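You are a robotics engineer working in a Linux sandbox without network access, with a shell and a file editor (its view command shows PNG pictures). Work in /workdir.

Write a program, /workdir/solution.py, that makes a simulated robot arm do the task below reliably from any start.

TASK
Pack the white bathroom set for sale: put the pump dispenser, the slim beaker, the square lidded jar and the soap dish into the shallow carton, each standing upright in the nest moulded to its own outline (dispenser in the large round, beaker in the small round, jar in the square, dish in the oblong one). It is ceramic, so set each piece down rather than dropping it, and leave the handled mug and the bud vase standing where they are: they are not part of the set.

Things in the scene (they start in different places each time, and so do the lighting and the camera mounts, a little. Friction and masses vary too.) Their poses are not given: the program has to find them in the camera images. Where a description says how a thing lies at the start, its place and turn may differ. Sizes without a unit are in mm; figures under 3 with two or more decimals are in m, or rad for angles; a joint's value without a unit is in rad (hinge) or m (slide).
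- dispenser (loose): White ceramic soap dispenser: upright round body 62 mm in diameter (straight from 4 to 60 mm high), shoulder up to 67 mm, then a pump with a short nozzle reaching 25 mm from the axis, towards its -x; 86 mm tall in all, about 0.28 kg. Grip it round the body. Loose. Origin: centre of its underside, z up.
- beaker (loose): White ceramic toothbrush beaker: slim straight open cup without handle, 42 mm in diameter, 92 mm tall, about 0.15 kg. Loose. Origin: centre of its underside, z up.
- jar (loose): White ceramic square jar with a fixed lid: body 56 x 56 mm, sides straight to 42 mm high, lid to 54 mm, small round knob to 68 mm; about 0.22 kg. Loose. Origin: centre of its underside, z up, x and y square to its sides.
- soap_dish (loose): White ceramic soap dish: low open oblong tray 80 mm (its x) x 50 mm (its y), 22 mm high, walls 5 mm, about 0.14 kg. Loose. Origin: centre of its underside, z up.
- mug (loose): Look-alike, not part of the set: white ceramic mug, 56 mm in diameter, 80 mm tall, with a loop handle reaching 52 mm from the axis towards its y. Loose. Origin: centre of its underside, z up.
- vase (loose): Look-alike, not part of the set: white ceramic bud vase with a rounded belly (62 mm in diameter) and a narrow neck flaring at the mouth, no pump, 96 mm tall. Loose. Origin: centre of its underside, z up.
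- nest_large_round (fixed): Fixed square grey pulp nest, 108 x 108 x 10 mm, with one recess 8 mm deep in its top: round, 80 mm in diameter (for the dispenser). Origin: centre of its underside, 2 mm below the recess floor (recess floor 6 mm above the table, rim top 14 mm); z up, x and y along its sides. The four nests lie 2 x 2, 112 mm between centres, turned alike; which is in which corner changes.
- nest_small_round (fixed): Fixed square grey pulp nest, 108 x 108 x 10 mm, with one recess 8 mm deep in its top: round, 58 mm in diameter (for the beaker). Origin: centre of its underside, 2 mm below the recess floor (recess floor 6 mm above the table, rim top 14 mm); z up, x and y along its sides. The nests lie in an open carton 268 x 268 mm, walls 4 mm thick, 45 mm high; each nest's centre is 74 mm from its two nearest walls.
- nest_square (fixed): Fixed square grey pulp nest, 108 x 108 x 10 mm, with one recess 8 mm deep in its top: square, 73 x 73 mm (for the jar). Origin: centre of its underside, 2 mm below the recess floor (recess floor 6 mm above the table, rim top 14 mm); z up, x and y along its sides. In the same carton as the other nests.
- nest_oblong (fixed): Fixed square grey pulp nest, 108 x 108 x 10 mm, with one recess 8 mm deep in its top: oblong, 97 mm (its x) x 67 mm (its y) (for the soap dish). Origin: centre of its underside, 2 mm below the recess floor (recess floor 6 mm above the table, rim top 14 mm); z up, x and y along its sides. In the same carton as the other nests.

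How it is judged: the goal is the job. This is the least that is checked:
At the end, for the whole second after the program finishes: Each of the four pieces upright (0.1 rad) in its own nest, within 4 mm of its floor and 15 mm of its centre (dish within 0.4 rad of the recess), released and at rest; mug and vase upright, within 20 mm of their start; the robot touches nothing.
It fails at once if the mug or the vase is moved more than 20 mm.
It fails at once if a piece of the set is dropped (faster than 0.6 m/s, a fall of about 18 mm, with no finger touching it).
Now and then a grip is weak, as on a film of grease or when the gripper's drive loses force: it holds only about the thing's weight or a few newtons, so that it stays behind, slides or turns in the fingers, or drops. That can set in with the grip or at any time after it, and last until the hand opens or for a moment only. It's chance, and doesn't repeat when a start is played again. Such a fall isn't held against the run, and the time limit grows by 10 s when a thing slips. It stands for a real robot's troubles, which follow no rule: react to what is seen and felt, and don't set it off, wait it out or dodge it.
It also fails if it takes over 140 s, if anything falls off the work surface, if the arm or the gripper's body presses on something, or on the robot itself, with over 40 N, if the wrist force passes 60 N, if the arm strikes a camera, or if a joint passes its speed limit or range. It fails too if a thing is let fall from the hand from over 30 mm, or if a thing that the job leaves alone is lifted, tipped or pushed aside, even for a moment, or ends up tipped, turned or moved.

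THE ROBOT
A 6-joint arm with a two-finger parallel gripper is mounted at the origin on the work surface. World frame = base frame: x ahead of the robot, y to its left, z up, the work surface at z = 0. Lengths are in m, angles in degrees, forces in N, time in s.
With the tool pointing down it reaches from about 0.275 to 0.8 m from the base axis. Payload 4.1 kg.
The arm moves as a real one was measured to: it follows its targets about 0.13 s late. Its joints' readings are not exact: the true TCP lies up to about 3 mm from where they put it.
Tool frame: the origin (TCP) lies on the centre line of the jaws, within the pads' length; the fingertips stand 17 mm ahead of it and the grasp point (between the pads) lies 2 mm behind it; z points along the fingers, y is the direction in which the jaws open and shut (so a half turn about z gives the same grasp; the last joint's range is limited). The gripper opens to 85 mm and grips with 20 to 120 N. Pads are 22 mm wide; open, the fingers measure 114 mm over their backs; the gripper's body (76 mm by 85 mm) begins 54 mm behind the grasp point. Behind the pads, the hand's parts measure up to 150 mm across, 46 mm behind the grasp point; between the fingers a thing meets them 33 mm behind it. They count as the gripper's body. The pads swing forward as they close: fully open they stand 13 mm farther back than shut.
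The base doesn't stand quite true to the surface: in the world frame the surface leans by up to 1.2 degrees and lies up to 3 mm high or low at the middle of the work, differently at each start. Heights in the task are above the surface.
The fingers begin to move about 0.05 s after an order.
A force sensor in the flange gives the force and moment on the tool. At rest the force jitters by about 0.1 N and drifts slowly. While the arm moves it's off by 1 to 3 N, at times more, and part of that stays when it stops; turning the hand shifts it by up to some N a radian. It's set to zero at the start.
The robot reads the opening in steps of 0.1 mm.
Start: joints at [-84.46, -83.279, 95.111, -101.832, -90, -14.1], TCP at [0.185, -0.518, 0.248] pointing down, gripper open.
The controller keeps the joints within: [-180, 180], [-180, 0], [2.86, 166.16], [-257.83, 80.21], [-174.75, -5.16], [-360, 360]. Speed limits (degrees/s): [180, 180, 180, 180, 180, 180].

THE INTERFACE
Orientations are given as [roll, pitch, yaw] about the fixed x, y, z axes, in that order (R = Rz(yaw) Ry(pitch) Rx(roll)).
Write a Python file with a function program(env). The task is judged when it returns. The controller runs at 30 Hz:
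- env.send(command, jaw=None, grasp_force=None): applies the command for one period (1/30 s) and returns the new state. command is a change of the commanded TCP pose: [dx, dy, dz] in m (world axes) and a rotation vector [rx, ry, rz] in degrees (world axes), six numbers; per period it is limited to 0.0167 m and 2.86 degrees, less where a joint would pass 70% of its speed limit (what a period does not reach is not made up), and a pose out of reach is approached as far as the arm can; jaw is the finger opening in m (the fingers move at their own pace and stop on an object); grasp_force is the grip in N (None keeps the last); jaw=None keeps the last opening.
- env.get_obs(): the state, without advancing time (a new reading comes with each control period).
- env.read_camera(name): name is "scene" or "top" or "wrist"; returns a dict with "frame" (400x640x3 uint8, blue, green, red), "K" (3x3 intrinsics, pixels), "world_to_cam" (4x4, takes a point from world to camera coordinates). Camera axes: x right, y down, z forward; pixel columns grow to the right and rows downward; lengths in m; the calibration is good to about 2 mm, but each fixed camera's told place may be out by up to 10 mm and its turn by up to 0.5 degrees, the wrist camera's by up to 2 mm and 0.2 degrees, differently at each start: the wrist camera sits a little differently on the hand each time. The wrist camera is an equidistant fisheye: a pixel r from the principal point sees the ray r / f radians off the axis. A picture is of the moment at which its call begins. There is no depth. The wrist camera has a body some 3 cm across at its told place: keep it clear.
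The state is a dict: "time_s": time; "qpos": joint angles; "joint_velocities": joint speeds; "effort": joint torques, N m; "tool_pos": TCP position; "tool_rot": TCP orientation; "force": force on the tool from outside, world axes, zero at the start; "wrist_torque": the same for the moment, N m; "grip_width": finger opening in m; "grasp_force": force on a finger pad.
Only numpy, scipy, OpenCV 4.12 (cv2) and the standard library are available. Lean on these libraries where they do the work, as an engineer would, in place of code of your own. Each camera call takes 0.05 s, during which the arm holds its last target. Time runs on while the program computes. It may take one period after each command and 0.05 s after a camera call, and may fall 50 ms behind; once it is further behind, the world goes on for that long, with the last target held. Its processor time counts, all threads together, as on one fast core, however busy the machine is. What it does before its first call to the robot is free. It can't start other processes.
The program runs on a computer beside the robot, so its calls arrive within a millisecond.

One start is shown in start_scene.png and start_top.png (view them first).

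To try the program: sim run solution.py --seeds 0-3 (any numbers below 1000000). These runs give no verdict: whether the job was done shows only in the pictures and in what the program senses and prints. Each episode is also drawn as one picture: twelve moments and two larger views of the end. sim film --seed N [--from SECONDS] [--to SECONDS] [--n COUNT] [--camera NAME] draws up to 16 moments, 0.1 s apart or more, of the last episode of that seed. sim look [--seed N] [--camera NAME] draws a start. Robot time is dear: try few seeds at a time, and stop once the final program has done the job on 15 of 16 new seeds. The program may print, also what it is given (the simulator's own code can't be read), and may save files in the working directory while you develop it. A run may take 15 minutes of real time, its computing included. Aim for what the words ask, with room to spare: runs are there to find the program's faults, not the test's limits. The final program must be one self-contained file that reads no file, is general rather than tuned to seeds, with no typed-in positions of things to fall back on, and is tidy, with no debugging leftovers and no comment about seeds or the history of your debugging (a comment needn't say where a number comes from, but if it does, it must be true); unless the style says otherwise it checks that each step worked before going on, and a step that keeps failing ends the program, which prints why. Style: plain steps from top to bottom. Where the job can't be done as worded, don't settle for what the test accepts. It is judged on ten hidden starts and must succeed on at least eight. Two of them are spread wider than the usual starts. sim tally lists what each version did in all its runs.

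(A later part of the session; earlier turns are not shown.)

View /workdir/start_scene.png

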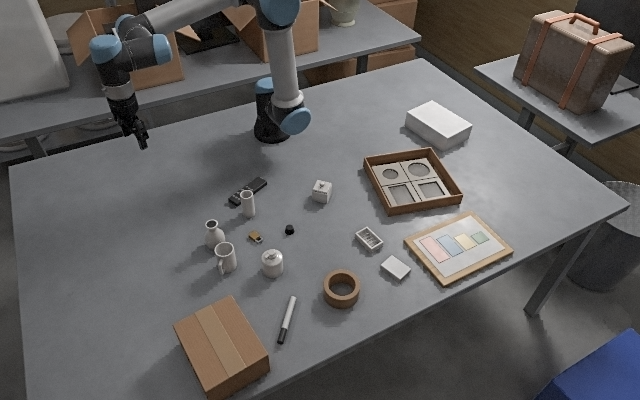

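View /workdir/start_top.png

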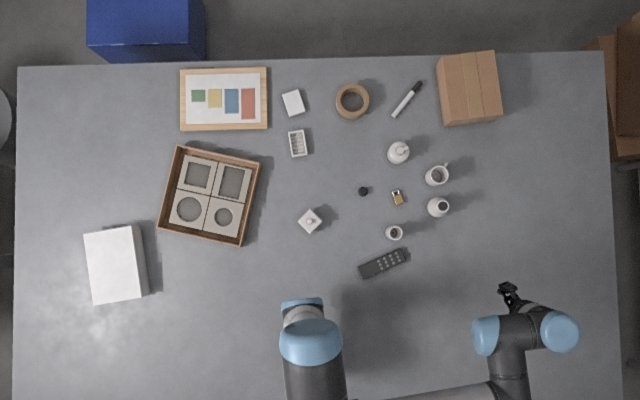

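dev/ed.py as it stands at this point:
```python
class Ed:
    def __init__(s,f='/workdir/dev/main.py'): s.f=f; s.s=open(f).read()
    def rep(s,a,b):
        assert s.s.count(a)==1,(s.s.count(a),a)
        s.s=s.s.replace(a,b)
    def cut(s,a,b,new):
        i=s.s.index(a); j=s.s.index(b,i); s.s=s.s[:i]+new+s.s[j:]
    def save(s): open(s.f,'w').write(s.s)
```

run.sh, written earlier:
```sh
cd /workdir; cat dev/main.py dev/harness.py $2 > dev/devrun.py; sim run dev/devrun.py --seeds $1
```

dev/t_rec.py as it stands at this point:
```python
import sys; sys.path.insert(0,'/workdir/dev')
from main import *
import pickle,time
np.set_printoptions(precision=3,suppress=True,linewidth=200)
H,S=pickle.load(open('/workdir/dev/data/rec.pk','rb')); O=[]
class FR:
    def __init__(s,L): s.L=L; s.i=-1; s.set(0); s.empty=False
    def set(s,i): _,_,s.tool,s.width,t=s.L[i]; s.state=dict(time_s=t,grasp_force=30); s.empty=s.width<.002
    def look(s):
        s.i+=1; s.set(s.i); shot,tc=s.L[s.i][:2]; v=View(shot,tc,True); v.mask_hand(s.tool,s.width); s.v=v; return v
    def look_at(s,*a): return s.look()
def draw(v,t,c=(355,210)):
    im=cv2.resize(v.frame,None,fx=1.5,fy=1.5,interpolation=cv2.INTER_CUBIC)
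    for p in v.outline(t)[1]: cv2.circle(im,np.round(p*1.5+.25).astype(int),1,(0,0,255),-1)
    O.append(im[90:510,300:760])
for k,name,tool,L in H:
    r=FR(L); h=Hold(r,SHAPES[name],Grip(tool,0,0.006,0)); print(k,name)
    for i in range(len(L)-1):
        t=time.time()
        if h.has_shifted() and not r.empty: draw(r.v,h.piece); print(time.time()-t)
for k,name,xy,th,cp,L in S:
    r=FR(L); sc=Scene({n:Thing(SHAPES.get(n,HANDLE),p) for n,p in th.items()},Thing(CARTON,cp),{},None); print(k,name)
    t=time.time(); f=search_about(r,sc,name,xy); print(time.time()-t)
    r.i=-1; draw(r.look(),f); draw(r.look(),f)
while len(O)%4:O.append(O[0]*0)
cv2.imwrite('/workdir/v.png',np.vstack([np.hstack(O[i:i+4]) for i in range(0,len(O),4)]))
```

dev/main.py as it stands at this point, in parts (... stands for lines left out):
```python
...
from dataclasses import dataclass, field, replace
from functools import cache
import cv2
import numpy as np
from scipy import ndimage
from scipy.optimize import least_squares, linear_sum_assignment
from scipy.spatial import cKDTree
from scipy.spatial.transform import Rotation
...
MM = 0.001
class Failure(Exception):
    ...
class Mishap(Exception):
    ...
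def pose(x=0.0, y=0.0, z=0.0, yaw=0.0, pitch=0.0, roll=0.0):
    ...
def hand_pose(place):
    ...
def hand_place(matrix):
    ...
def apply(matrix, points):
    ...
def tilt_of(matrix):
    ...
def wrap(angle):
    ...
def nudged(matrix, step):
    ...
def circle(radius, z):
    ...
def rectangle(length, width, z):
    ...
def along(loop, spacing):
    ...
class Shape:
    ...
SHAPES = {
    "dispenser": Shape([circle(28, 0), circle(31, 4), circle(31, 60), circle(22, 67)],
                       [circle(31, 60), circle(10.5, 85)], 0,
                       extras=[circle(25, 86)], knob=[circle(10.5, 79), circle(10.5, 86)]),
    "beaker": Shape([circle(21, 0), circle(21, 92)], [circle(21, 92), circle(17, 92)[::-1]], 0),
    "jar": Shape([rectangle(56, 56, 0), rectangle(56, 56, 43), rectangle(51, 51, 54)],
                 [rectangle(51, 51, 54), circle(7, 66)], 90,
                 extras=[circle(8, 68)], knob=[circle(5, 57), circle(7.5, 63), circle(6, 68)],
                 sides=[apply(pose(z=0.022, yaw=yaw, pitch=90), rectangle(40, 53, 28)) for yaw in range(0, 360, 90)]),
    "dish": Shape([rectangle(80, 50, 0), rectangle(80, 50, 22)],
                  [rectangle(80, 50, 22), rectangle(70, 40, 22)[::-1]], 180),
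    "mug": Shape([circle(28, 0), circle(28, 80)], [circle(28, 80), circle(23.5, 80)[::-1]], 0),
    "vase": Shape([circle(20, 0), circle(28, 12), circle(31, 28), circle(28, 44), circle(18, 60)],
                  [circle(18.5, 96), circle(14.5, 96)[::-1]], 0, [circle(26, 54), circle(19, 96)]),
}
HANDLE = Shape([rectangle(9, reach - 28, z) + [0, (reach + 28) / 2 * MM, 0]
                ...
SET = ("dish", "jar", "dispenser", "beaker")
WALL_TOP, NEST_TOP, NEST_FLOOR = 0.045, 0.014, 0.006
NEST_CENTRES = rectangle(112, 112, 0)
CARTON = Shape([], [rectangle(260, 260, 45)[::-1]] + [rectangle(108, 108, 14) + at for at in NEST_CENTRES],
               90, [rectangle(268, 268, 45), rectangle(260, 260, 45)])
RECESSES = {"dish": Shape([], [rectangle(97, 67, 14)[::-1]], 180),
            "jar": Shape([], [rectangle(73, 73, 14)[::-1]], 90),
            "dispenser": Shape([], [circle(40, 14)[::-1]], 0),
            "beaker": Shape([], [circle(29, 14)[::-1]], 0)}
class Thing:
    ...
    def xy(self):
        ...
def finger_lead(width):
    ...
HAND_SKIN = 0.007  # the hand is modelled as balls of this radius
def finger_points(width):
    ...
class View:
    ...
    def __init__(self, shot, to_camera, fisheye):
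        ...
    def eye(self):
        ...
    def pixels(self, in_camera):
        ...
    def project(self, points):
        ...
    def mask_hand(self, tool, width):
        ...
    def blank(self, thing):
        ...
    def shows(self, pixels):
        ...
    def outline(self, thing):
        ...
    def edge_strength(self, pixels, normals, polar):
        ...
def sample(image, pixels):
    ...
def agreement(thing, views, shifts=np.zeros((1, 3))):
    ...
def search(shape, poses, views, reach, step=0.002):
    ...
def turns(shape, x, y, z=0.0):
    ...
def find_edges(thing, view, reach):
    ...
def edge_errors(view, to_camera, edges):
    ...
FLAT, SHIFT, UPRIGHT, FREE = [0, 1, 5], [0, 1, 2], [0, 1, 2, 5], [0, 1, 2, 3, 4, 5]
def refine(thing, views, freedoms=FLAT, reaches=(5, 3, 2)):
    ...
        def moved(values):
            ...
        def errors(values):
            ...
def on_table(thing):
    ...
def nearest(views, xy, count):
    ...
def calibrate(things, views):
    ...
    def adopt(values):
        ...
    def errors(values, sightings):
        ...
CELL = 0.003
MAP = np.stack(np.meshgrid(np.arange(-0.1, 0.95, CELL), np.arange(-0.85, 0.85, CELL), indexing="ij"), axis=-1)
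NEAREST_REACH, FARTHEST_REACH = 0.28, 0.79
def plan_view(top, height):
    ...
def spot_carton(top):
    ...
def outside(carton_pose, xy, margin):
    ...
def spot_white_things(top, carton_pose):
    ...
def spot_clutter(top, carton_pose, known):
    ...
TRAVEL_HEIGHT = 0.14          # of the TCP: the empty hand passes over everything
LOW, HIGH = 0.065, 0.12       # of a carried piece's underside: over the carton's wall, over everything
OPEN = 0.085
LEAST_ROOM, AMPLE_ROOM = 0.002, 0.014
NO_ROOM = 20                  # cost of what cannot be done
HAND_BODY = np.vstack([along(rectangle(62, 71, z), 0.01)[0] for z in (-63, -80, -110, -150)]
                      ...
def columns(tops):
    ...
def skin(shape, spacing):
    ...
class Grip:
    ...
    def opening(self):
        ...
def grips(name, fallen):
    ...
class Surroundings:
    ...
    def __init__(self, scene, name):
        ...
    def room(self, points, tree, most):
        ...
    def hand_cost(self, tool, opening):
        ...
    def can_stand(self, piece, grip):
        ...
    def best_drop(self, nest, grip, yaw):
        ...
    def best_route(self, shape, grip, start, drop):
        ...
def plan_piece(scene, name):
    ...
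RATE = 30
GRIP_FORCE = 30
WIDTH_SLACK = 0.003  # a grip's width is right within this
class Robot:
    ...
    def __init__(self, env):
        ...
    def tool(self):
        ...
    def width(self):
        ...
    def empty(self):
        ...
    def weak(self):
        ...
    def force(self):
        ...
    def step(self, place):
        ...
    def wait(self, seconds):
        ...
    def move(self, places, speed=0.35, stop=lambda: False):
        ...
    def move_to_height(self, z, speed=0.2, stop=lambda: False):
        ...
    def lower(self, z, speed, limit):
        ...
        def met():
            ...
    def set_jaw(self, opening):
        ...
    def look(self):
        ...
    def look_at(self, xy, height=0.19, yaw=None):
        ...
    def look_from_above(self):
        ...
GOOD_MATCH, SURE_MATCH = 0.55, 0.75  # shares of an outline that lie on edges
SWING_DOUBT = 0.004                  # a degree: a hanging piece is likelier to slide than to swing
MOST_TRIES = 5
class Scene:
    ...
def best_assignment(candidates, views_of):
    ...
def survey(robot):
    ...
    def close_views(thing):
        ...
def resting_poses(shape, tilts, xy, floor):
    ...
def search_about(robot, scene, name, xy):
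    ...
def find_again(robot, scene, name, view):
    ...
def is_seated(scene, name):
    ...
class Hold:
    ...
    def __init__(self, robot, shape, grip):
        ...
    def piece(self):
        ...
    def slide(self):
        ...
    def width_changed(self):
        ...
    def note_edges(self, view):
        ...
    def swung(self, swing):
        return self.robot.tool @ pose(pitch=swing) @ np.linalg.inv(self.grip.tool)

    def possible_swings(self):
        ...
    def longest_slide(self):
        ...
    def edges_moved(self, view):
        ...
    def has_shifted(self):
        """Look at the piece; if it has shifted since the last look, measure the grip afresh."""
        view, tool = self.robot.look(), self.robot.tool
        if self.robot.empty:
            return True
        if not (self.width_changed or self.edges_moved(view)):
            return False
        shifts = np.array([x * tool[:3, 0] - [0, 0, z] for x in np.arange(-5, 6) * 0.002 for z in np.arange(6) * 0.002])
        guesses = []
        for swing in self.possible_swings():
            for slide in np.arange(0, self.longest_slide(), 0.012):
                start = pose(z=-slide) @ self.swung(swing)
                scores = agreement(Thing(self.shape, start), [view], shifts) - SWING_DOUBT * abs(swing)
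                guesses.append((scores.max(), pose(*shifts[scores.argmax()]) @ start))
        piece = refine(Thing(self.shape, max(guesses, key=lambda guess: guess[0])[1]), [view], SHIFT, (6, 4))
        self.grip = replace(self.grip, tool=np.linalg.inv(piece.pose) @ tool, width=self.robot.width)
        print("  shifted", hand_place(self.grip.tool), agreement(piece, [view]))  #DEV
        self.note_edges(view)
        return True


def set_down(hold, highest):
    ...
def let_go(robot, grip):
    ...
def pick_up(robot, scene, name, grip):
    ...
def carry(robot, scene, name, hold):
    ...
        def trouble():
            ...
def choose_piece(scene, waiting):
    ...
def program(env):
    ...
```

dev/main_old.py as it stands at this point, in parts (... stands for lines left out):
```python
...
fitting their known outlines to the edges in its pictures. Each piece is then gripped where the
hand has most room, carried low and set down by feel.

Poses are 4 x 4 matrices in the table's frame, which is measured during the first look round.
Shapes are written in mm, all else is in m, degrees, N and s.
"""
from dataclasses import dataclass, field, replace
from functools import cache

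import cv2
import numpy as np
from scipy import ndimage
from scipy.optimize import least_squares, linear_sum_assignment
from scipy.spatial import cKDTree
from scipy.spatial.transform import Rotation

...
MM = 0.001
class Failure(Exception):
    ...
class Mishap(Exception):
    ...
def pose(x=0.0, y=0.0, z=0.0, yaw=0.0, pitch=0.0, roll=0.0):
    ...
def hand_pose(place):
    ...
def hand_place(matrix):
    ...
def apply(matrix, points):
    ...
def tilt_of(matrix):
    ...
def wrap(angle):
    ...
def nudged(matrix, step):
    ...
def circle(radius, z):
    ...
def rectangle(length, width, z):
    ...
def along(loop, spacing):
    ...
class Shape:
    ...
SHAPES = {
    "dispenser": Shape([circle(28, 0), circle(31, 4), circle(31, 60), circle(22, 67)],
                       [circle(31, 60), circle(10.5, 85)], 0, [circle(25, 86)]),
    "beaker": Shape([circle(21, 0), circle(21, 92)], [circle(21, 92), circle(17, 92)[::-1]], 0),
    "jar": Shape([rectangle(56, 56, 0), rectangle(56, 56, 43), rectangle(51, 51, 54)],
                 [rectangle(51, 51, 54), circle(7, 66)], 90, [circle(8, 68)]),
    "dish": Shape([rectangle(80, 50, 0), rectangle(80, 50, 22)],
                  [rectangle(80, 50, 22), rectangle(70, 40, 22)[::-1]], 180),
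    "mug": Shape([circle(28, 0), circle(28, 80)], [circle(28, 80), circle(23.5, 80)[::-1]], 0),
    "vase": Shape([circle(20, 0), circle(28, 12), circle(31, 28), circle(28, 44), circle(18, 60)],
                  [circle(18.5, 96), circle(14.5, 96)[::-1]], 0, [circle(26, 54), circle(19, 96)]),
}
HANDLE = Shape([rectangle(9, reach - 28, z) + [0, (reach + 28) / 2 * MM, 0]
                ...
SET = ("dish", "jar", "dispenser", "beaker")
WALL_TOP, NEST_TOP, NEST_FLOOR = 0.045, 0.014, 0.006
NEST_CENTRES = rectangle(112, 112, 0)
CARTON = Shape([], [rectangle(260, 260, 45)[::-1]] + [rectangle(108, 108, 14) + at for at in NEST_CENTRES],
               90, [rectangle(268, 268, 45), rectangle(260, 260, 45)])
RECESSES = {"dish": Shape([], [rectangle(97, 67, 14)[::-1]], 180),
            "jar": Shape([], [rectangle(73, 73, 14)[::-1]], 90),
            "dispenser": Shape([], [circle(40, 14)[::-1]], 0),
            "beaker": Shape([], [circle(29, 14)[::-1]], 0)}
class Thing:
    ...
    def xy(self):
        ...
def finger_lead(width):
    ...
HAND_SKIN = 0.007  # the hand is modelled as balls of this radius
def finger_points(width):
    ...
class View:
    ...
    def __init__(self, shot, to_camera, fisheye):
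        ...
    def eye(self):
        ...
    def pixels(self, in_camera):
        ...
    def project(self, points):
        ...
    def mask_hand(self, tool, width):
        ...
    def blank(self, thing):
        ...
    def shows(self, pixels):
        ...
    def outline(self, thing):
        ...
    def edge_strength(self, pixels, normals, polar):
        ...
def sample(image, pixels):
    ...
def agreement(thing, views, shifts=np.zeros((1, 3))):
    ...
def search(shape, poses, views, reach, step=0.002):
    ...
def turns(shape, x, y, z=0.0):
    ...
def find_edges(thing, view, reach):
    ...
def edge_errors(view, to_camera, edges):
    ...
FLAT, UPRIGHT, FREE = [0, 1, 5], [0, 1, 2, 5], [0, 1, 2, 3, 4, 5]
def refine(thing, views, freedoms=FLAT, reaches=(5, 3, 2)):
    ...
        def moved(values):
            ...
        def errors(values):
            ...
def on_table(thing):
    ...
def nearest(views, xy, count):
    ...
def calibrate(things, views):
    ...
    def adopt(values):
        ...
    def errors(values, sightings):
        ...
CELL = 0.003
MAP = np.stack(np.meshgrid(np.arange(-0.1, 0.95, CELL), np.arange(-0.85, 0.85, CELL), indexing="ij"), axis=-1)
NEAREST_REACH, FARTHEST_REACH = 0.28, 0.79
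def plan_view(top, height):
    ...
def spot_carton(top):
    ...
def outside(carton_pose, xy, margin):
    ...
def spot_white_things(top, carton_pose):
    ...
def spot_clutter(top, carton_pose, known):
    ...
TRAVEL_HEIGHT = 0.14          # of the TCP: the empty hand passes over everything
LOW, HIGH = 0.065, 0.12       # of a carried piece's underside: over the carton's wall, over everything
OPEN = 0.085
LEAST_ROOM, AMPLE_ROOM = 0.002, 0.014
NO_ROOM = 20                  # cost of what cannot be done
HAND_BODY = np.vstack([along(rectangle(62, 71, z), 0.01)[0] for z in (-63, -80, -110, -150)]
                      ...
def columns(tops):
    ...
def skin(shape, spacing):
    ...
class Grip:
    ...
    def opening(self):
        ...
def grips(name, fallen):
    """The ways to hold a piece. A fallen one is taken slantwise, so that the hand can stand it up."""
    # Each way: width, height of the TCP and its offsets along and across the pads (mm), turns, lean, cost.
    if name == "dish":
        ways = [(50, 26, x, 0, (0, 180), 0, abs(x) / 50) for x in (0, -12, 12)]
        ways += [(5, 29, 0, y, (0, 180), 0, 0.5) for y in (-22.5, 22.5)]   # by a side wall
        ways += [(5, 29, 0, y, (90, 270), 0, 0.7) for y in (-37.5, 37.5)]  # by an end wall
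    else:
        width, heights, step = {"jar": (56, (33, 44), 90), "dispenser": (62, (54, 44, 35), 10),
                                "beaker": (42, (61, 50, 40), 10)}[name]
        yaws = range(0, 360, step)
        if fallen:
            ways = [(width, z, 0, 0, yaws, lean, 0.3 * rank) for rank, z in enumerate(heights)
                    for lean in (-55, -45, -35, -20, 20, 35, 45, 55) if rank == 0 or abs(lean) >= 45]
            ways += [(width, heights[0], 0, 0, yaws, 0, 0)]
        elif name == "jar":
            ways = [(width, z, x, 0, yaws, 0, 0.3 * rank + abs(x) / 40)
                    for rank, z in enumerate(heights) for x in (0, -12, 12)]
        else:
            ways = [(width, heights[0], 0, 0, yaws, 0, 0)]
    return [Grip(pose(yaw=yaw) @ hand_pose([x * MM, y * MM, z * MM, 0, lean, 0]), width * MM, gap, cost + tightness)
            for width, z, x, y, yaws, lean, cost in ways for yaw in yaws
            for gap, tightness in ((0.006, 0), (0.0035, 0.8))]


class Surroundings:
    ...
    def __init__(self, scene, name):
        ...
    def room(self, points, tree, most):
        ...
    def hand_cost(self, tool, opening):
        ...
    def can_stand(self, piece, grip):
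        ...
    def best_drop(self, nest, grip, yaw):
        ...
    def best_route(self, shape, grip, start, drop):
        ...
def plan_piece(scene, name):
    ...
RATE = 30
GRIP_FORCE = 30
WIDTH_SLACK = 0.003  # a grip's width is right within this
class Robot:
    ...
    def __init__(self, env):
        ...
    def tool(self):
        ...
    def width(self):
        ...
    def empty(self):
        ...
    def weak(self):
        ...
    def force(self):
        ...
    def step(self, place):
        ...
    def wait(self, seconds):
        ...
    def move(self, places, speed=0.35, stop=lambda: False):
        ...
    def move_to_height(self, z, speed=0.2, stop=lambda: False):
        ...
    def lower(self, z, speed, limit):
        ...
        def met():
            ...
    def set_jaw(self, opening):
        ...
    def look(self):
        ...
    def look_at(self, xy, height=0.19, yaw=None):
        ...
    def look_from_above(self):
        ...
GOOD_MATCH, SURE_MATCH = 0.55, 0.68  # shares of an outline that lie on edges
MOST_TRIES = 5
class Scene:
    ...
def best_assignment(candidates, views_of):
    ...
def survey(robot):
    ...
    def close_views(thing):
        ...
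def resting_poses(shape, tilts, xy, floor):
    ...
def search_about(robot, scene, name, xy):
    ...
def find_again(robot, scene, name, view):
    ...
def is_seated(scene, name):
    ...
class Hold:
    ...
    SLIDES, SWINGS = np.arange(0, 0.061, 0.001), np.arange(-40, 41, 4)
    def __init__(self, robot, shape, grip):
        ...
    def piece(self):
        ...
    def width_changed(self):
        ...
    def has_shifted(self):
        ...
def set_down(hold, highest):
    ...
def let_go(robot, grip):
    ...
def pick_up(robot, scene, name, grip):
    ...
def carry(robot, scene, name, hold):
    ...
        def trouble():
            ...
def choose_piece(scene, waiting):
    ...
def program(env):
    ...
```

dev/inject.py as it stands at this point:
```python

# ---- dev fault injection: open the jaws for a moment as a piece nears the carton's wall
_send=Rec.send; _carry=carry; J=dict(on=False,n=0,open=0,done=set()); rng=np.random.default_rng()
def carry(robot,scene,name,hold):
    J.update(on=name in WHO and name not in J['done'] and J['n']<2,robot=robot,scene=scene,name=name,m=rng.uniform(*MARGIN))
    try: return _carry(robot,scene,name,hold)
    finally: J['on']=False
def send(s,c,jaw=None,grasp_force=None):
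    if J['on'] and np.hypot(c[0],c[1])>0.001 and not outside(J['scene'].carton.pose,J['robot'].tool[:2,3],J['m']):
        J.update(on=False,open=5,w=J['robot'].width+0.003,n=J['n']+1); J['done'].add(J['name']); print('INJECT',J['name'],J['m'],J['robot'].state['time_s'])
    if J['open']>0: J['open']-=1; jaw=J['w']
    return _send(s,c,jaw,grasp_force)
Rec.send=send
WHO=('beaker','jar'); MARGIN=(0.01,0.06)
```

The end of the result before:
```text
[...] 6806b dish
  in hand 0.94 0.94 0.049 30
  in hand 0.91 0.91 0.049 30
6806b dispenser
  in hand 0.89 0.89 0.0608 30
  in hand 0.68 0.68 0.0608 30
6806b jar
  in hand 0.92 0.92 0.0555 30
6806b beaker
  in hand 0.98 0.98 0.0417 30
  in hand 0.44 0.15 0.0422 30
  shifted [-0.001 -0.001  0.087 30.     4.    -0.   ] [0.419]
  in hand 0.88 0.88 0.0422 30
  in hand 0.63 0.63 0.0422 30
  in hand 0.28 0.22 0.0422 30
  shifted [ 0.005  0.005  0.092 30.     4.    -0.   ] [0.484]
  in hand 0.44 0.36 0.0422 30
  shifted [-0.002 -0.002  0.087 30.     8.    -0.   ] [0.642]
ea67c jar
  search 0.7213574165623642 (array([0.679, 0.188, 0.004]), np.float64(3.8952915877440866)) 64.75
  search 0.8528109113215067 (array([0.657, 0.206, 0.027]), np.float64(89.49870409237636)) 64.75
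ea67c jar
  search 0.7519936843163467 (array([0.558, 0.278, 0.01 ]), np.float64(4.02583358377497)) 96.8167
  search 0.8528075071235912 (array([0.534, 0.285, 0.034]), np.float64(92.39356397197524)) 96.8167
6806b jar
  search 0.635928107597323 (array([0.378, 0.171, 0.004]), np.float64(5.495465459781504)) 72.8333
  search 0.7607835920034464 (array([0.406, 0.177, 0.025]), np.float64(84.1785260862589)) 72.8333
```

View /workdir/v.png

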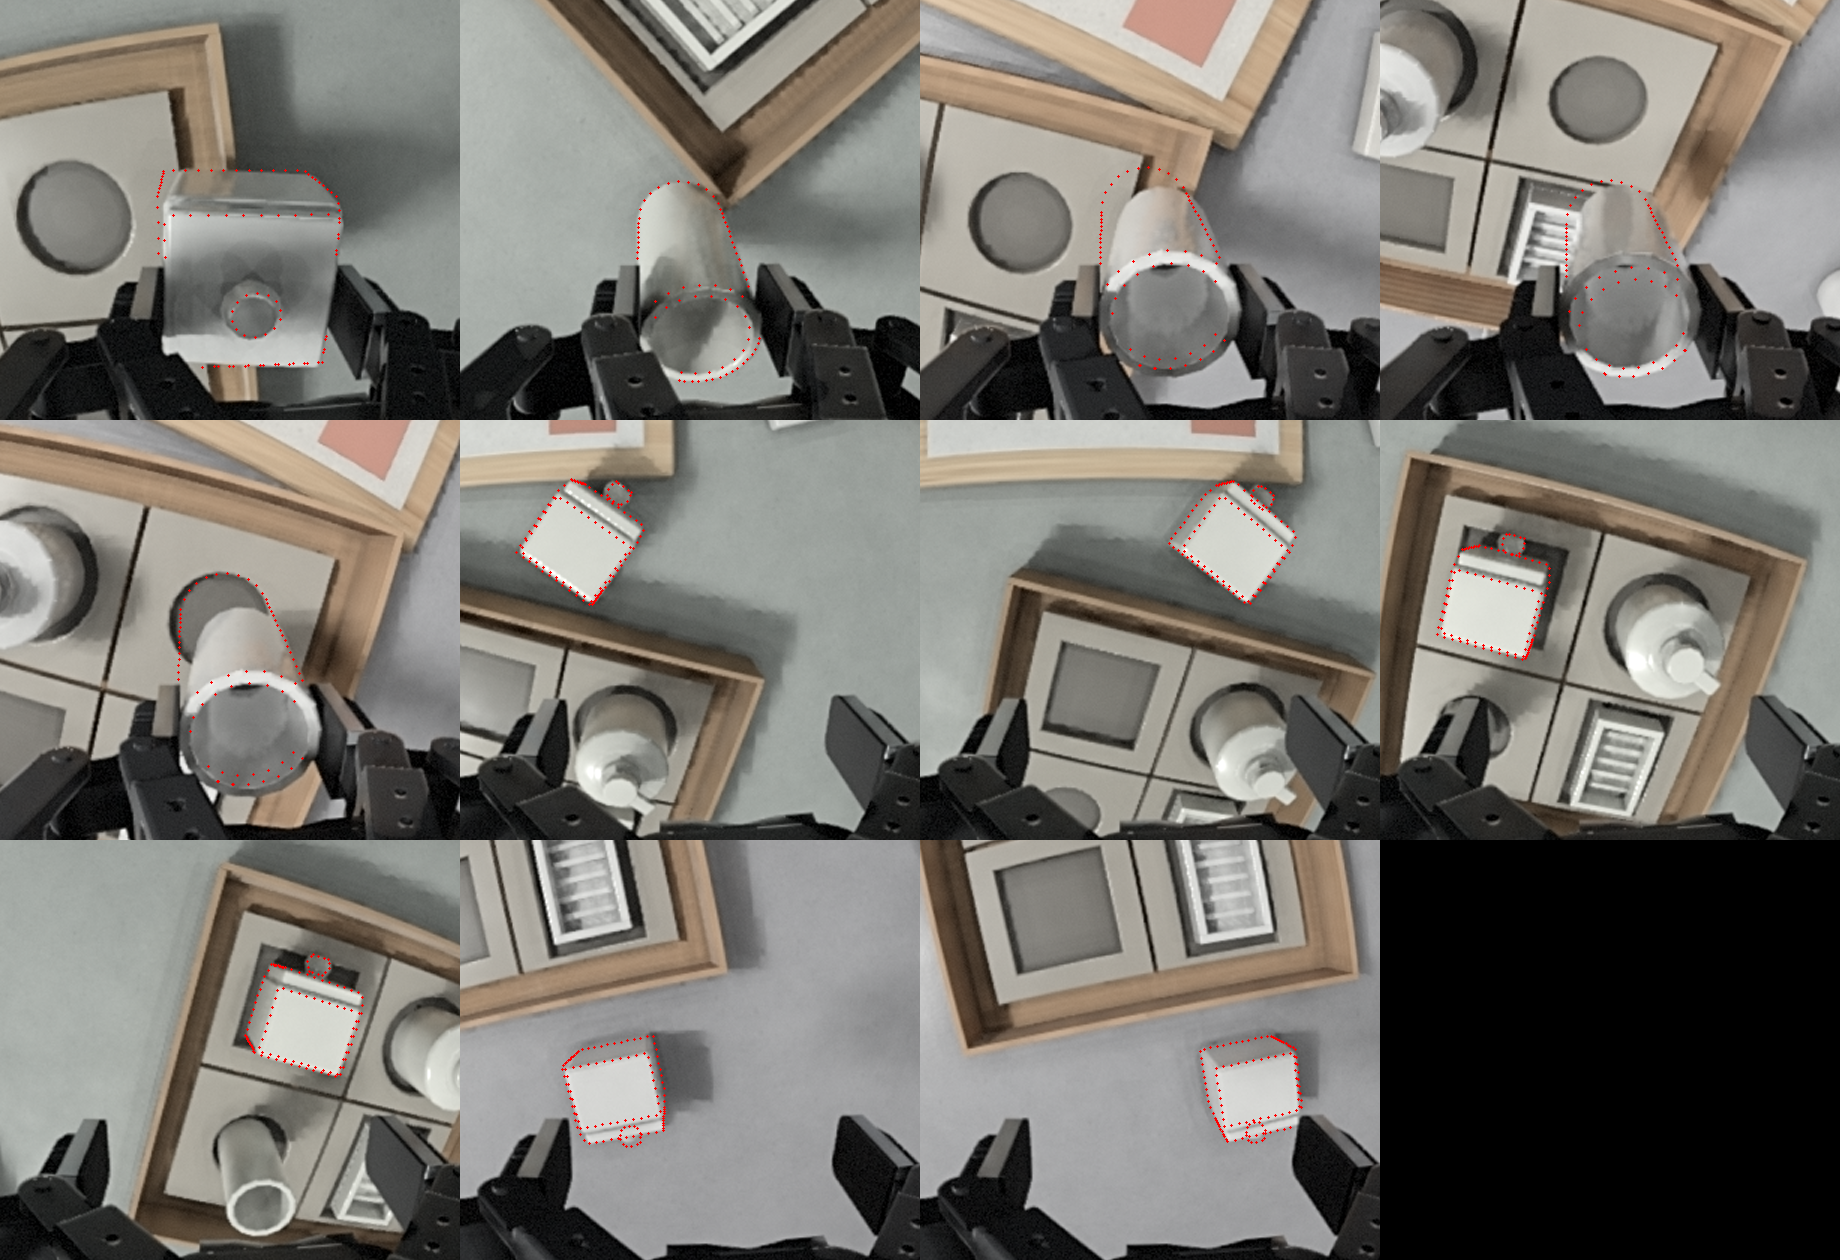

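```bash
cd /workdir; python3 - <<'E'
import sys; sys.path.insert(0,'/workdir/dev')
from ed import Ed
e=Ed()
e.rep('''        for swing in self.possible_swings():
            for slide in np.arange(0, self.longest_slide(), 0.012):
                start = pose(z=-slide) @ self.swung(swing)
                scores = agreement(Thing(self.shape, start), [view], shifts) - SWING_DOUBT * abs(swing)
                guesses.append((scores.max(), pose(*shifts[scores.argmax()]) @ start))
''','''        for swing, lean, slide in product(self.possible_swings(), (-8, -4, 0, 4, 8),
                                          np.arange(0, self.longest_slide(), 0.012)):
            start = pose(z=-slide) @ self.swung(swing, lean)
            scores = agreement(Thing(self.shape, start), [view], shifts) - SWING_DOUBT * (abs(swing) + abs(lean))
            guesses.append((scores.max(), pose(*shifts[scores.argmax()]) @ start))
''')
e.rep('''swing):
        return self.robot.tool @ pose(pitch=swing) @''','''swing, lean=0):
        return self.robot.tool @ pose(pitch=swing, roll=lean) @''')
e.rep('from functools import cache\n','from functools import cache\nfrom itertools import product\n')
e.save()
E
OMP_NUM_THREADS=1 python3 dev/t_rec.py | grep -A1 shifted
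sed -i 's/open=5,/open=10,/; s/MARGIN=.*/MARGIN=(0.025,0.045)/' dev/inject.py
sh dev/run.sh 41-42 dev/inject.py | grep -v -e 'in hand' ; sed -i "s/WHO=('beaker','jar')/WHO=('dispenser','dish')/" dev/inject.py;  sh dev/run.sh 43 dev/inject.py | grep -v -e 'in hand'
```

```text
  shifted [ -0.001   0.004   0.055 -90.     -0.      4.   ] [0.673]
0.08000063896179199
--
  shifted [  0.014  -0.003   0.097 -10.      8.     -0.   ] [0.714]
0.07883954048156738
--
  shifted [-0.004 -0.002  0.074 29.721 -3.99   4.01 ] [0.619]
0.0832977294921875
--
  shifted [-0.004 -0.003  0.077 29.721 -3.99   8.01 ] [0.445]
0.17717576026916504
seed 41: ran (105.58 s, 6.92 s of it while the program computed)
  peaks (forces smoothed over 0.04 s; joint_speed as a share of its limit): {'wrist_N': 12.18, 'joint_speed': 0.45}
  printed:
    {'dispenser': 0.83, 'beaker': 0.85, 'jar': 0.83, 'dish': 0.99, 'mug': 0.95, 'vase': 0.84} 11 [ 0.003 -0.019  1.     0.001] [-0.605 -0.865  0.   ]
    dish {'dish': 0.35, 'jar': 0.46, 'dispenser': 0.24, 'beaker': 0.29}
      pre [-0.056  0.071] [0.958] [ 0.595 -0.361  0.026  8.681 -0.    -0.   ] 0.0 29.1333
      route [ 0.595 -0.361  0.091  8.742 -0.    -0.   ] [ 0.718 -0.083  0.091 10.116 -0.    -0.   ] [ 0.522  0.195  0.032 11.49  -0.    -0.   ]
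      set down 0.0 0.0 [ 1.069 -1.576  1.557] 0.049
      seen dish [ 0.263 -0.135] [0.958] 41.8333
    dispenser {'jar': 0.46, 'dispenser': 0.24, 'beaker': 0.29}
      pre [-0.047  0.097] [0.883] [ 0.447 -0.096  0.054 -0.963 -0.    -0.   ] 0 43.5083
      route [  0.447  -0.096   0.119 -24.206  -0.     -0.   ] [  0.488   0.116   0.119 -21.358  -0.     -0.   ] [  0.609   0.327   0.06  -18.51   -0.     -0.   ]
      set down 1.2 1.2 [ 0.014 -1.718  0.932] 0.0607
      seen dispenser [-0.182  0.262] [0.895] 55.2417
    jar {'jar': 0.46, 'beaker': 0.29}
      pre [0.15  0.053] [0.792] [ 0.45  -0.376  0.033 22.847 -0.    -0.   ] 0.0 58.0583
      route [ 0.45  -0.376  0.098 22.42  -0.    -0.   ] [ 0.315 -0.156  0.098 16.955 -0.    -0.   ] [ 0.5    0.305  0.039 11.49  -0.    -0.   ]
    INJECT jar 0.026853575734418086 66.0083
      TROUBLE 66.075 [ 0.441  0.201  0.098 12.51   0.    -0.   ] 0.056831999999999994 [-0.401  0.277  2.993]
      shifted [ 0.009  0.     0.05   0.     0.    -0.   ] [0.431]
      route [ 0.441  0.201  0.115 12.51   0.    -0.   ] [ 0.475  0.254  0.115 12.     0.    -0.   ] [ 0.509  0.307  0.056 11.49   0.    -0.   ]
      shifted [ 0.009  0.     0.051 -0.     4.    -0.   ] [0.445]
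      route [ 0.509  0.307  0.116 11.49   4.    -0.   ] [ 0.508  0.307  0.116 11.49   4.    -0.   ] [ 0.508  0.307  0.057 11.49   4.    -0.   ]
      set down 3.7 21.8 [-0.652 -1.949  1.215] 0.0558
      seen jar [0.903 0.027] [0.574] 72.7417
      search 0.89893768025639 (array([0.494, 0.302, 0.006]), np.float64(1.237123312196207)) 75.8583
      search 0.89893768025639 (array([0.494, 0.302, 0.006]), np.float64(1.237123312196207)) 75.8583
    jar {'jar': 0.05, 'beaker': 0.29}
      pre [-0.196  0.225] [0.831] [ 0.495  0.302  0.039 18.72   1.209 -0.262] 0.0 78.9583
      route [ 0.495  0.303  0.098 18.001 -0.    -0.   ] [ 0.497  0.304  0.098 14.746 -0.    -0.   ] [ 0.5    0.305  0.039 11.49  -0.    -0.   ]
      set down 0.6 0.6 [-0.792 -2.014  3.688] 0.0555
      seen jar [0.593 0.38 ] [0.82] 88.0583
    beaker {'beaker': 0.29}
      pre [ 0.067 -0.083] [0.867] [ 0.595 -0.232  0.061  4.011 -0.    -0.   ] 0 90.375
      route [ 0.595 -0.232  0.126 32.689 -0.    -0.   ] [ 0.733 -0.047  0.126 29.59  -0.    -0.   ] [ 0.632  0.217  0.067 26.49  -0.    -0.   ]
    INJECT beaker 0.027811139385472847 97.725
      TROUBLE 97.7917 [ 0.672  0.156  0.126 27.126  0.    -0.   ] 0.043067999999999995 [ 0.142 -1.398  2.858]
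      shifted [-0.004 -0.001  0.073 29.721 -3.99   4.01 ] [0.637]
      route [ 0.672  0.156  0.138 27.126 -3.99   4.01 ] [ 0.65   0.186  0.138 26.669 -3.99   4.01 ] [ 0.628  0.216  0.079 26.211 -3.99   4.01 ]
      set down 9.1 21.2 [ 0.363 -1.441  1.785] 0.042
      seen beaker [ 2.109 -1.316] [0.836] 102.8917
      seen dish [ 0.274 -0.333] [0.992] 104.075
      seen jar [0.7   0.187] [0.905] 104.075
      seen dispenser [-0.341  0.099] [0.984] 104.075
      seen beaker [ 2.364 -1.437] [0.995] 104.075
    All four pieces stand in their nests.
    rec 6806b
seed 42: ran (98.62 s, 6.42 s of it while the program computed)
  peaks (forces smoothed over 0.04 s; joint_speed as a share of its limit): {'wrist_N': 13.34, 'joint_speed': 0.59}
  printed:
    {'dispenser': 0.8, 'beaker': 0.9, 'jar': 0.81, 'dish': 0.96, 'mug': 0.86, 'vase': 0.81} 9 [-0.     0.01   1.     0.003] [-1.587 -0.02   0.   ]
    dish {'dish': 0.32, 'jar': 0.29, 'dispenser': 0.23, 'beaker': 0.39}
      pre [-0.499 -0.33 ] [0.957] [ 0.417 -0.262  0.026 14.78  -0.    -0.   ] 0.0 23.4083
      set down 12.0 12.0 [-0.471 -0.412 -0.72 ] 0.0
    The dish needs another try: the grip was weak as it was lifted.
      seen dish [-120.049 -400.548] [0.988] 29.1583
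    dish {'dish': 0.32, 'jar': 0.29, 'dispenser': 0.23, 'beaker': 0.39}
      pre [-0.045  0.117] [0.971] [ 0.417 -0.263  0.026 14.592 -0.    -0.   ] 0.0 30.475
      set down -0.1 -0.1 [-0.268  0.195 -0.8  ] 0.0496
    The dish needs another try: the grip was weak as it was lifted.
      seen dish [-120.142 -400.803] [0.989] 38.0583
    dish {'dish': 0.31, 'jar': 0.29, 'dispenser': 0.23, 'beaker': 0.39}
      pre [0.007 0.093] [0.969] [ 0.417 -0.263  0.026 14.44  -0.    -0.   ] 0.0 39.3417
      route [ 0.417 -0.263  0.091 14.42  -0.    -0.   ] [ 0.317 -0.063  0.091 10.69  -0.    -0.   ] [ 0.537  0.137  0.032  6.96  -0.    -0.   ]
      set down 0.6 0.6 [0.005 0.027 1.656] 0.0491
      seen dish [ 0.042 -0.36 ] [0.978] 51.4083
    jar {'jar': 0.29, 'dispenser': 0.23, 'beaker': 0.39}
      pre [ 0.299 -0.658] [0.806] [ 0.696 -0.031  0.033 27.541 -0.    -0.   ] 0.0 52.9167
      route [ 0.696 -0.031  0.098 27.341 -0.    -0.   ] [ 0.555  0.102  0.098 17.151 -0.    -0.   ] [ 0.413  0.235  0.039  6.96  -0.    -0.   ]
    INJECT jar 0.027833258966904875 58.3
      TROUBLE 58.3667 [ 0.591  0.068  0.098 19.741  0.    -0.   ] 0.056831999999999994 [-1.54   0.21   3.436]
      shifted [-0.003 -0.001  0.055 -0.279 -3.99   4.01 ] [0.77]
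      route [ 0.591  0.068  0.12  19.741 -3.99   4.01 ] [ 0.5    0.151  0.12  13.211 -3.99   4.01 ] [ 0.41   0.234  0.061  6.681 -3.99   4.01 ]
      TROUBLE 59.2167 [ 0.591  0.068  0.113 19.741  0.    -0.   ] 0.051208 [ 2.093 -4.474 -4.433]
      shifted [-0.004 -0.001  0.061 -0.279 -3.99   4.01 ] [0.712]
      route [ 0.591  0.068  0.126 19.741 -3.99   4.01 ] [ 0.5    0.151  0.126 13.211 -3.99   4.01 ] [ 0.409  0.233  0.067  6.681 -3.99   4.01 ]
      set down 2.3 30.4 [-0.528  0.764  1.586] 0.0509
      seen jar [0.76  1.295] [0.908] 65.9167
    dispenser {'dispenser': 0.23, 'beaker': 0.39}
      pre [-0.419 -0.259] [0.861] [ 0.591 -0.224  0.054  1.173 -0.    -0.   ] 0 68.1667
      route [ 0.59  -0.224  0.119  8.636 -0.    -0.   ] [ 0.588 -0.01   0.119  7.798 -0.    -0.   ] [ 0.426  0.124  0.06   6.96  -0.    -0.   ]
      set down 0.4 0.4 [1.187 0.459 1.55 ] 0.0608
      seen dispenser [ 0.524 -0.205] [0.91] 79.5333
    beaker {'beaker': 0.49}
      pre [ 0.081 -0.156] [0.911] [ 0.346 -0.425  0.061 -0.601 -0.    -0.   ] 0 81.95
      route [ 0.346 -0.425  0.126 27.632 -0.    -0.   ] [ 0.595 -0.088  0.126 24.796 -0.    -0.   ] [ 0.524  0.249  0.067 21.96  -0.    -0.   ]
    INJECT beaker 0.029307539599480913 89.9667
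      TROUBLE 90.0333 [ 0.6    0.074  0.126 23.43   0.    -0.   ] 0.042623999999999995 [ 0.555 -1.152 -0.016]
      shifted [-0.001 -0.001  0.075 29.721 -3.99   4.01 ] [0.697]
      route [ 0.6    0.074  0.14  23.43  -3.99   4.01 ] [ 0.561  0.161  0.14  22.555 -3.99   4.01 ] [ 0.522  0.248  0.081 21.681 -3.99   4.01 ]
      set down 6.9 21.1 [-0.458  0.79   1.854] 0.0419
      seen beaker [ 2.712 -0.619] [0.969] 96.0
      seen dish [ 0.355 -0.607] [0.989] 97.1833
      seen jar [1.067 1.468] [0.898] 97.1833
      seen dispenser [ 1.044 -0.08 ] [0.915] 97.1833
      seen beaker [ 3.029 -0.495] [0.976] 97.1833
    All four pieces stand in their nests.
    rec 307a0
    WEAK 26.0 26.9 [ 0.417 -0.263  0.027] 0.05 12.7
    WEAK 33.6 35.7 [ 0.417 -0.263  0.031] 0.049 15.9
seed 41 drawn, picture: /workdir/pics/film_20_41.png
seed 42 drawn, picture: /workdir/pics/film_20_42.png
2 run
seed 43: ran (87.63 s, 7.72 s of it while the program computed)
  peaks (forces smoothed over 0.04 s; joint_speed as a share of its limit): {'wrist_N': 19.25, 'joint_speed': 0.61}
  printed:
    {'dispenser': 0.84, 'beaker': 0.93, 'jar': 0.87, 'dish': 0.99, 'mug': 0.95, 'vase': 0.84} 11 [ 0.006 -0.007  1.    -0.   ] [-0.433 -1.354  0.   ]
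    dish {'dish': 0.32, 'jar': 0.47, 'dispenser': 0.19, 'beaker': 0.48}
      pre [-0.122  0.121] [0.986] [ 0.416 -0.248  0.026 26.163 -0.    -0.   ] 0.0 26.4333
      route [ 0.415 -0.248  0.091 26.262 -0.    -0.   ] [ 0.454 -0.006  0.091 19.066 -0.    -0.   ] [ 0.492  0.237  0.032 11.871 -0.    -0.   ]
    INJECT dish 0.0416913195607498 33.1833
      TROUBLE 33.25 [ 0.477  0.146  0.091 14.557  0.    -0.   ] 0.050468 [ 1.225 -0.912  1.781]
      shifted [-0.01   0.001  0.033  0.    -0.     8.   ] [0.441]
      route [ 0.477  0.146  0.098 14.557 -0.     8.   ] [ 0.479  0.191  0.098 13.214 -0.     8.   ] [ 0.481  0.236  0.039 11.871 -0.     8.   ]
      TROUBLE 33.8 [ 0.477  0.146  0.091 14.557  0.    -0.   ] 0.018796 [0.226 0.082 0.361]
    The dish needs another try: it slipped out of the fingers.
      seen dish [ -6.2   -93.547] [0.329] 35.8167
      search 0.55 None 38.7667
      search 0.9743728809169847 (array([0.494, 0.11 , 0.027]), np.float64(90.37219322919918)) 38.7667
    dispenser {'dish': 20.0, 'jar': 0.47, 'dispenser': 0.22, 'beaker': 0.48}
      pre [-0.064 -0.143] [0.882] [ 0.556  0.04   0.054 -2.938 -0.    -0.   ] 0 42.575
      route [ 0.556  0.04   0.119  0.875 -0.    -0.   ] [ 0.577  0.142  0.119  1.373 -0.    -0.   ] [ 0.359  0.323  0.06   1.871 -0.    -0.   ]
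    INJECT dispenser 0.04447183443233015 47.925
      TROUBLE 47.9917 [ 0.562  0.161  0.119  1.438  0.    -0.   ] 0.061863999999999995 [0.36  0.967 4.302]
      shifted [ -0.009   0.002   0.072 -10.     -4.     -0.   ] [0.478]
      route [ 0.562  0.161  0.137  1.438 -4.    -0.   ] [ 0.456  0.242  0.137  1.655 -4.    -0.   ] [ 0.349  0.323  0.078  1.871 -4.    -0.   ]
      TROUBLE 48.7583 [ 0.562  0.161  0.125  1.438  0.    -0.   ] 0.042772 [  0.959   8.564 -18.874]
      route [ 0.562  0.161  0.137  1.438 -4.    -0.   ] [ 0.456  0.242  0.137  1.655 -4.    -0.   ] [ 0.349  0.323  0.078  1.871 -4.    -0.   ]
      set down 10.7 28.2 [-2.176 -0.204  4.821] 0.0426
      seen dispenser [-2.165 -0.551] [0.876] 54.7583
    jar {'dish': 20.0, 'jar': 0.46, 'beaker': 0.48}
      pre [-0.004  0.162] [0.864] [  0.66   -0.168   0.033 -33.909  -0.     -0.   ] 0.0 57.275
      route [  0.66   -0.168   0.098 -34.418  -0.     -0.   ] [  0.401   0.103   0.098 -56.273  -0.     -0.   ] [  0.382   0.214   0.039 -78.129  -0.     -0.   ]
      set down 0.0 0.0 [ 0.815 -0.086  2.366] 0.0555
      seen jar [0.391 0.001] [0.891] 69.0417
    beaker {'dish': 20.0, 'beaker': 0.78}
      pre [-0.018 -0.069] [0.932] [ 0.547 -0.409  0.061 -4.796 -0.    -0.   ] 0 71.7083
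      route [ 0.547 -0.409  0.181  7.998 -0.    -0.   ] [ 0.388 -0.191  0.181  7.434 -0.    -0.   ] [ 0.469  0.346  0.067  6.871 -0.    -0.   ]
      set down 0.2 0.2 [-1.581  0.642  1.384] 0.0406
      seen beaker [-0.213  0.116] [0.821] 86.275
    dish {'dish': 20.0}
    Stopped: the hand has no way to grip the dish as it lies.
    rec 5b627
    WEAK 48.3 48.4 [0.562 0.162 0.121] 0.063 0.8
seed 43 drawn, picture: /workdir/pics/film_21_43.png
1 run
```

```bash
cd /workdir; python3 - <<'E'
import sys; sys.path.insert(0,'/workdir/dev')
from ed import Ed
e=Ed()
e.rep('''  # by an end wall
''','''  # by an end wall
        if fallen:
            ways += [(width, z, 0, 0, yaws, lean, 0.3) for lean in (-45, -35, 35, 45)
                     for width, z, yaws in ((50, 27, (0, 180)), (80, 21, (90, 270)))]
''')
e.save()
E
cat > dev/tip.py <<'E'

# ---- dev fault injection: tip a piece over on open table
_carry=carry; done=set(); rng=np.random.default_rng(1)
def carry(robot,scene,name,hold):
    if name not in WHO or name in done: return _carry(robot,scene,name,hold)
    done.add(name); a=Surroundings(scene,name)
    G=[np.array([x,y,0.01]) for x in np.arange(.42,.6,.02) for y in np.arange(-.35,.2,.02) if outside(scene.carton.pose,np.array([x,y]),0.03)]
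    p=max(G,key=lambda p:min(a.measured.query(p)[0],a.clutter.query(p)[0])); z=hold.grip.tool[2,3]
    robot.move_to_height(z+.12); robot.move([p[0],p[1],z+.12,rng.uniform(-90,90),0,0]); robot.move(np.r_[robot.place[:4],55*rng.choice([-1,1]),0])
    low=apply(hold.piece.pose,np.vstack(hold.shape.body))[:,2].min(); robot.lower(robot.place[2]-low+0.008,0.1,7)
    robot.set_jaw(OPEN); scene.things[name]=Thing(hold.shape,pose(*hold.piece.xy)); robot.move_to_height(0.2); print('TIPPED',name,p,robot.state['time_s'])
    raise Mishap('test')
WHO=('beaker','jar')
E
sh dev/run.sh 44 dev/tip.py ; sed -i "s/WHO=('beaker','jar')/WHO=('dispenser',)/" dev/tip.py;  sh dev/run.sh 45 dev/tip.py
```

```text
seed 44: ran (128.38 s, 11.55 s of it while the program computed)
  peaks (forces smoothed over 0.04 s; joint_speed as a share of its limit): {'wrist_N': 12.75, 'joint_speed': 0.68}
  printed:
    {'dispenser': 0.88, 'beaker': 0.94, 'jar': 0.84, 'dish': 0.98, 'mug': 0.88, 'vase': 0.76} 10 [ 0.009 -0.018  1.    -0.006] [-1.852  0.518  0.   ]
    dish {'dish': 0.18, 'jar': 0.6, 'dispenser': 0.28, 'beaker': 0.44}
      pre [0.043 0.066] [0.965] [ 0.513  0.003  0.026 28.927 -0.    -0.   ] 0.0 23.0583
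      in hand 0.95 0.95 0.049 32
      route [ 0.513  0.003  0.091 28.826 -0.    -0.   ] [ 0.495  0.1    0.091 22.576 -0.    -0.   ] [ 0.476  0.197  0.032 16.325 -0.    -0.   ]
      in hand 0.82 0.82 0.049 32
      set down 0.4 0.4 [-1.824 -0.797  1.662] 0.049
      seen dish [ 0.088 -0.006] [0.988] 33.3917
    dispenser {'jar': 0.6, 'dispenser': 0.28, 'beaker': 0.44}
      pre [0.113 0.022] [0.799] [ 0.628 -0.187  0.054 -2.548 -0.    -0.   ] 0 35.4167
      in hand 0.93 0.93 0.0608 33
      route [ 0.628 -0.187  0.119  9.819 -0.    -0.   ] [ 0.536  0.058  0.119  8.072 -0.    -0.   ] [ 0.445  0.304  0.06   6.325 -0.    -0.   ]
      in hand 0.95 0.95 0.0608 33
      set down 0.5 0.5 [-1.701 -0.144  1.282] 0.0608
      seen dispenser [0.409 0.221] [0.853] 47.35
    jar {'jar': 0.51, 'beaker': 0.37}
      pre [0.099 0.067] [0.8] [ 0.547 -0.362  0.033 36.923 -0.    -0.   ] 0.0 50.0333
      in hand 0.94 0.94 0.0555 36
    TIPPED jar [0.58 0.01 0.01] 60.5167
    The jar needs another try: test.
      seen jar [   2.035 -322.831] [0.067] 61.95
      search 0.6644930531623104 (array([0.595, 0.015, 0.004]), np.float64(4.221574810167139)) 64.9333
      search 0.7216956565667262 (array([0.572, 0.013, 0.026]), np.float64(87.65999686005254)) 64.9333
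      search 0.7216956565667262 (array([0.572, 0.013, 0.026]), np.float64(87.65999686005254)) 64.9333
      search 0.7216956565667262 (array([0.572, 0.013, 0.026]), np.float64(87.65999686005254)) 64.9333
    beaker {'jar': 2.01, 'beaker': 0.37}
      pre [0.206 0.011] [0.941] [ 0.447 -0.256  0.061 -4.107 -0.    -0.   ] 0 71.825
      in hand 0.89 0.89 0.0413 30
    TIPPED beaker [ 0.42 -0.25  0.01] 82.2083
    The beaker needs another try: test.
      seen beaker [-183.832 -429.824] [0.138] 83.9083
      search 0.55 None 86.925
      search 0.9308633163253756 (array([ 0.402, -0.221,  0.017]), np.float64(88.14912977791892)) 86.925
    jar {'jar': 2.01, 'beaker': 2.37}
      pre [-0.162  0.43 ] [0.671] [ 0.605  0.015  0.027  1.712 42.64  -2.122] 0.0 89.9417
      in hand 0.79 0.79 0.0559 32
      route [  0.605   0.015   0.098   1.48  -45.     -0.   ] [  0.579   0.175   0.098  53.903 -45.     -0.   ] [  0.552   0.336   0.039 106.325 -45.     -0.   ]
      in hand 0.53 0.53 0.0555 37
      set down 0.8 0.8 [-2.573 -4.14  -1.013] 0.0555
      seen jar [-0.955  3.329] [0.933] 105.3083
    beaker {'beaker': 2.4}
      pre [0.276 1.063] [0.896] [  0.428  -0.276   0.019 112.921 -33.077   4.15 ] 0.0 107.8917
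      in hand 0.88 0.88 0.0417 30
      route [  0.428  -0.275   0.126 112.727  55.     -0.   ] [  0.346  -0.064   0.126 117.026  55.     -0.   ] [  0.584   0.228   0.067 121.325  55.     -0.   ]
      in hand 0.68 0.68 0.0417 30
      set down 0.4 0.4 [-2.793 -2.534  1.7  ] 0.0417
      seen beaker [-2.603  3.876] [0.773] 124.4583
      seen dish [ 0.21  -0.347] [0.984] 126.975
      seen jar [-0.983  3.72 ] [0.917] 126.975
      seen dispenser [0.393 0.292] [0.837] 126.975
      seen beaker [-1.459  2.452] [0.988] 126.975
    All four pieces stand in their nests.
    rec 487df
seed 44 drawn, picture: /workdir/pics/film_22_44.png
1 run
seed 45: ran (88.71 s, 5.49 s of it while the program computed)
  peaks (forces smoothed over 0.04 s; joint_speed as a share of its limit): {'wrist_N': 12.13, 'joint_speed': 0.66}
  printed:
    {'dispenser': 0.8, 'beaker': 0.82, 'jar': 0.91, 'dish': 0.97, 'mug': 0.83, 'vase': 0.84} 8 [-0.006  0.     1.     0.004] [-1.37  1.09  0.  ]
    jar {'dish': 0.48, 'jar': 0.33, 'dispenser': 0.4, 'beaker': 0.51}
      pre [-0.027  0.05 ] [0.864] [  0.42   -0.146   0.033 -36.244  -0.     -0.   ] 0.0 19.6583
      in hand 0.85 0.85 0.0555 34
      route [  0.42   -0.146   0.098 -36.544  -0.     -0.   ] [  0.451   0.087   0.098 -57.835  -0.     -0.   ] [  0.481   0.161   0.039 -79.127  -0.     -0.   ]
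      in hand 0.81 0.81 0.0555 34
      set down 0.3 0.3 [0.236 0.364 1.229] 0.0555
      seen jar [-0.365 -0.076] [0.859] 30.4917
    dish {'dish': 0.49, 'dispenser': 0.38, 'beaker': 0.37}
      pre [ 0.162 -0.054] [0.954] [ 0.362 -0.333  0.026 31.855 -0.    -0.   ] 0.0 32.85
      in hand 0.94 0.94 0.0491 32
      route [ 0.362 -0.333  0.091 31.907 -0.    -0.   ] [ 0.346  0.139  0.091 21.39  -0.    -0.   ] [ 0.57   0.292  0.032 10.873 -0.    -0.   ]
      in hand 0.83 0.82 0.0491 32
      set down 0.4 0.4 [-2.155  1.936  0.83 ] 0.0491
      seen dish [ 0.139 -0.335] [0.977] 46.05
    dispenser {'dispenser': 0.38, 'beaker': 0.37}
      pre [ 0.177 -0.268] [0.794] [ 0.52  -0.258  0.054  8.939 -0.    -0.   ] 0 48.5
      in hand 0.85 0.53 0.061 7
      shifted [-0.     0.     0.067 20.    -0.    -0.   ] [0.655]
      set down -17.5 -4.9 [-2.089  1.361  1.127] 0.0611
    The dispenser needs another try: the grip was weak as it was lifted.
      seen dispenser [  59.697 -529.37 ] [0.887] 56.2833
    dispenser {'dispenser': 0.38, 'beaker': 0.37}
      pre [0.248 0.201] [0.786] [ 0.52  -0.259  0.054  7.815 -0.    -0.   ] 0 57.3667
      in hand 0.87 0.87 0.0608 33
    TIPPED dispenser [ 0.42 -0.21  0.01] 67.0167
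    The dispenser needs another try: test.
      seen dispenser [ -85.373 -482.505] [0.115] 68.4833
      search 0.55 None 71.5
      search 0.8276613251377449 (array([ 0.408, -0.214,  0.03 ]), np.float64(89.39731879607564)) 71.5
    beaker {'dispenser': 20.0, 'beaker': 0.51}
      pre [ 0.082 -0.001] [0.918] [ 0.491 -0.35   0.061  4.433 -0.    -0.   ] 0 74.1
      in hand 0.71 0.71 0.041 31
      route [  0.491  -0.35    0.126 -30.185  -0.     -0.   ] [  0.701  -0.244   0.126 -32.156  -0.     -0.   ] [  0.591   0.182   0.067 -34.127  -0.     -0.   ]
      in hand 0.51 0.51 0.041 31
      set down 0.1 0.1 [-0.27   0.506  0.352] 0.041
      seen beaker [-0.319 -0.062] [0.872] 87.2667
    dispenser {'dispenser': 20.0}
    Stopped: the hand has no way to grip the dispenser as it lies.
    rec d3c36
    WEAK 51.0 54.3 [ 0.52  -0.259  0.055] 0.061 7.4
seed 45 drawn, picture: /workdir/pics/film_23_45.png
1 run
```

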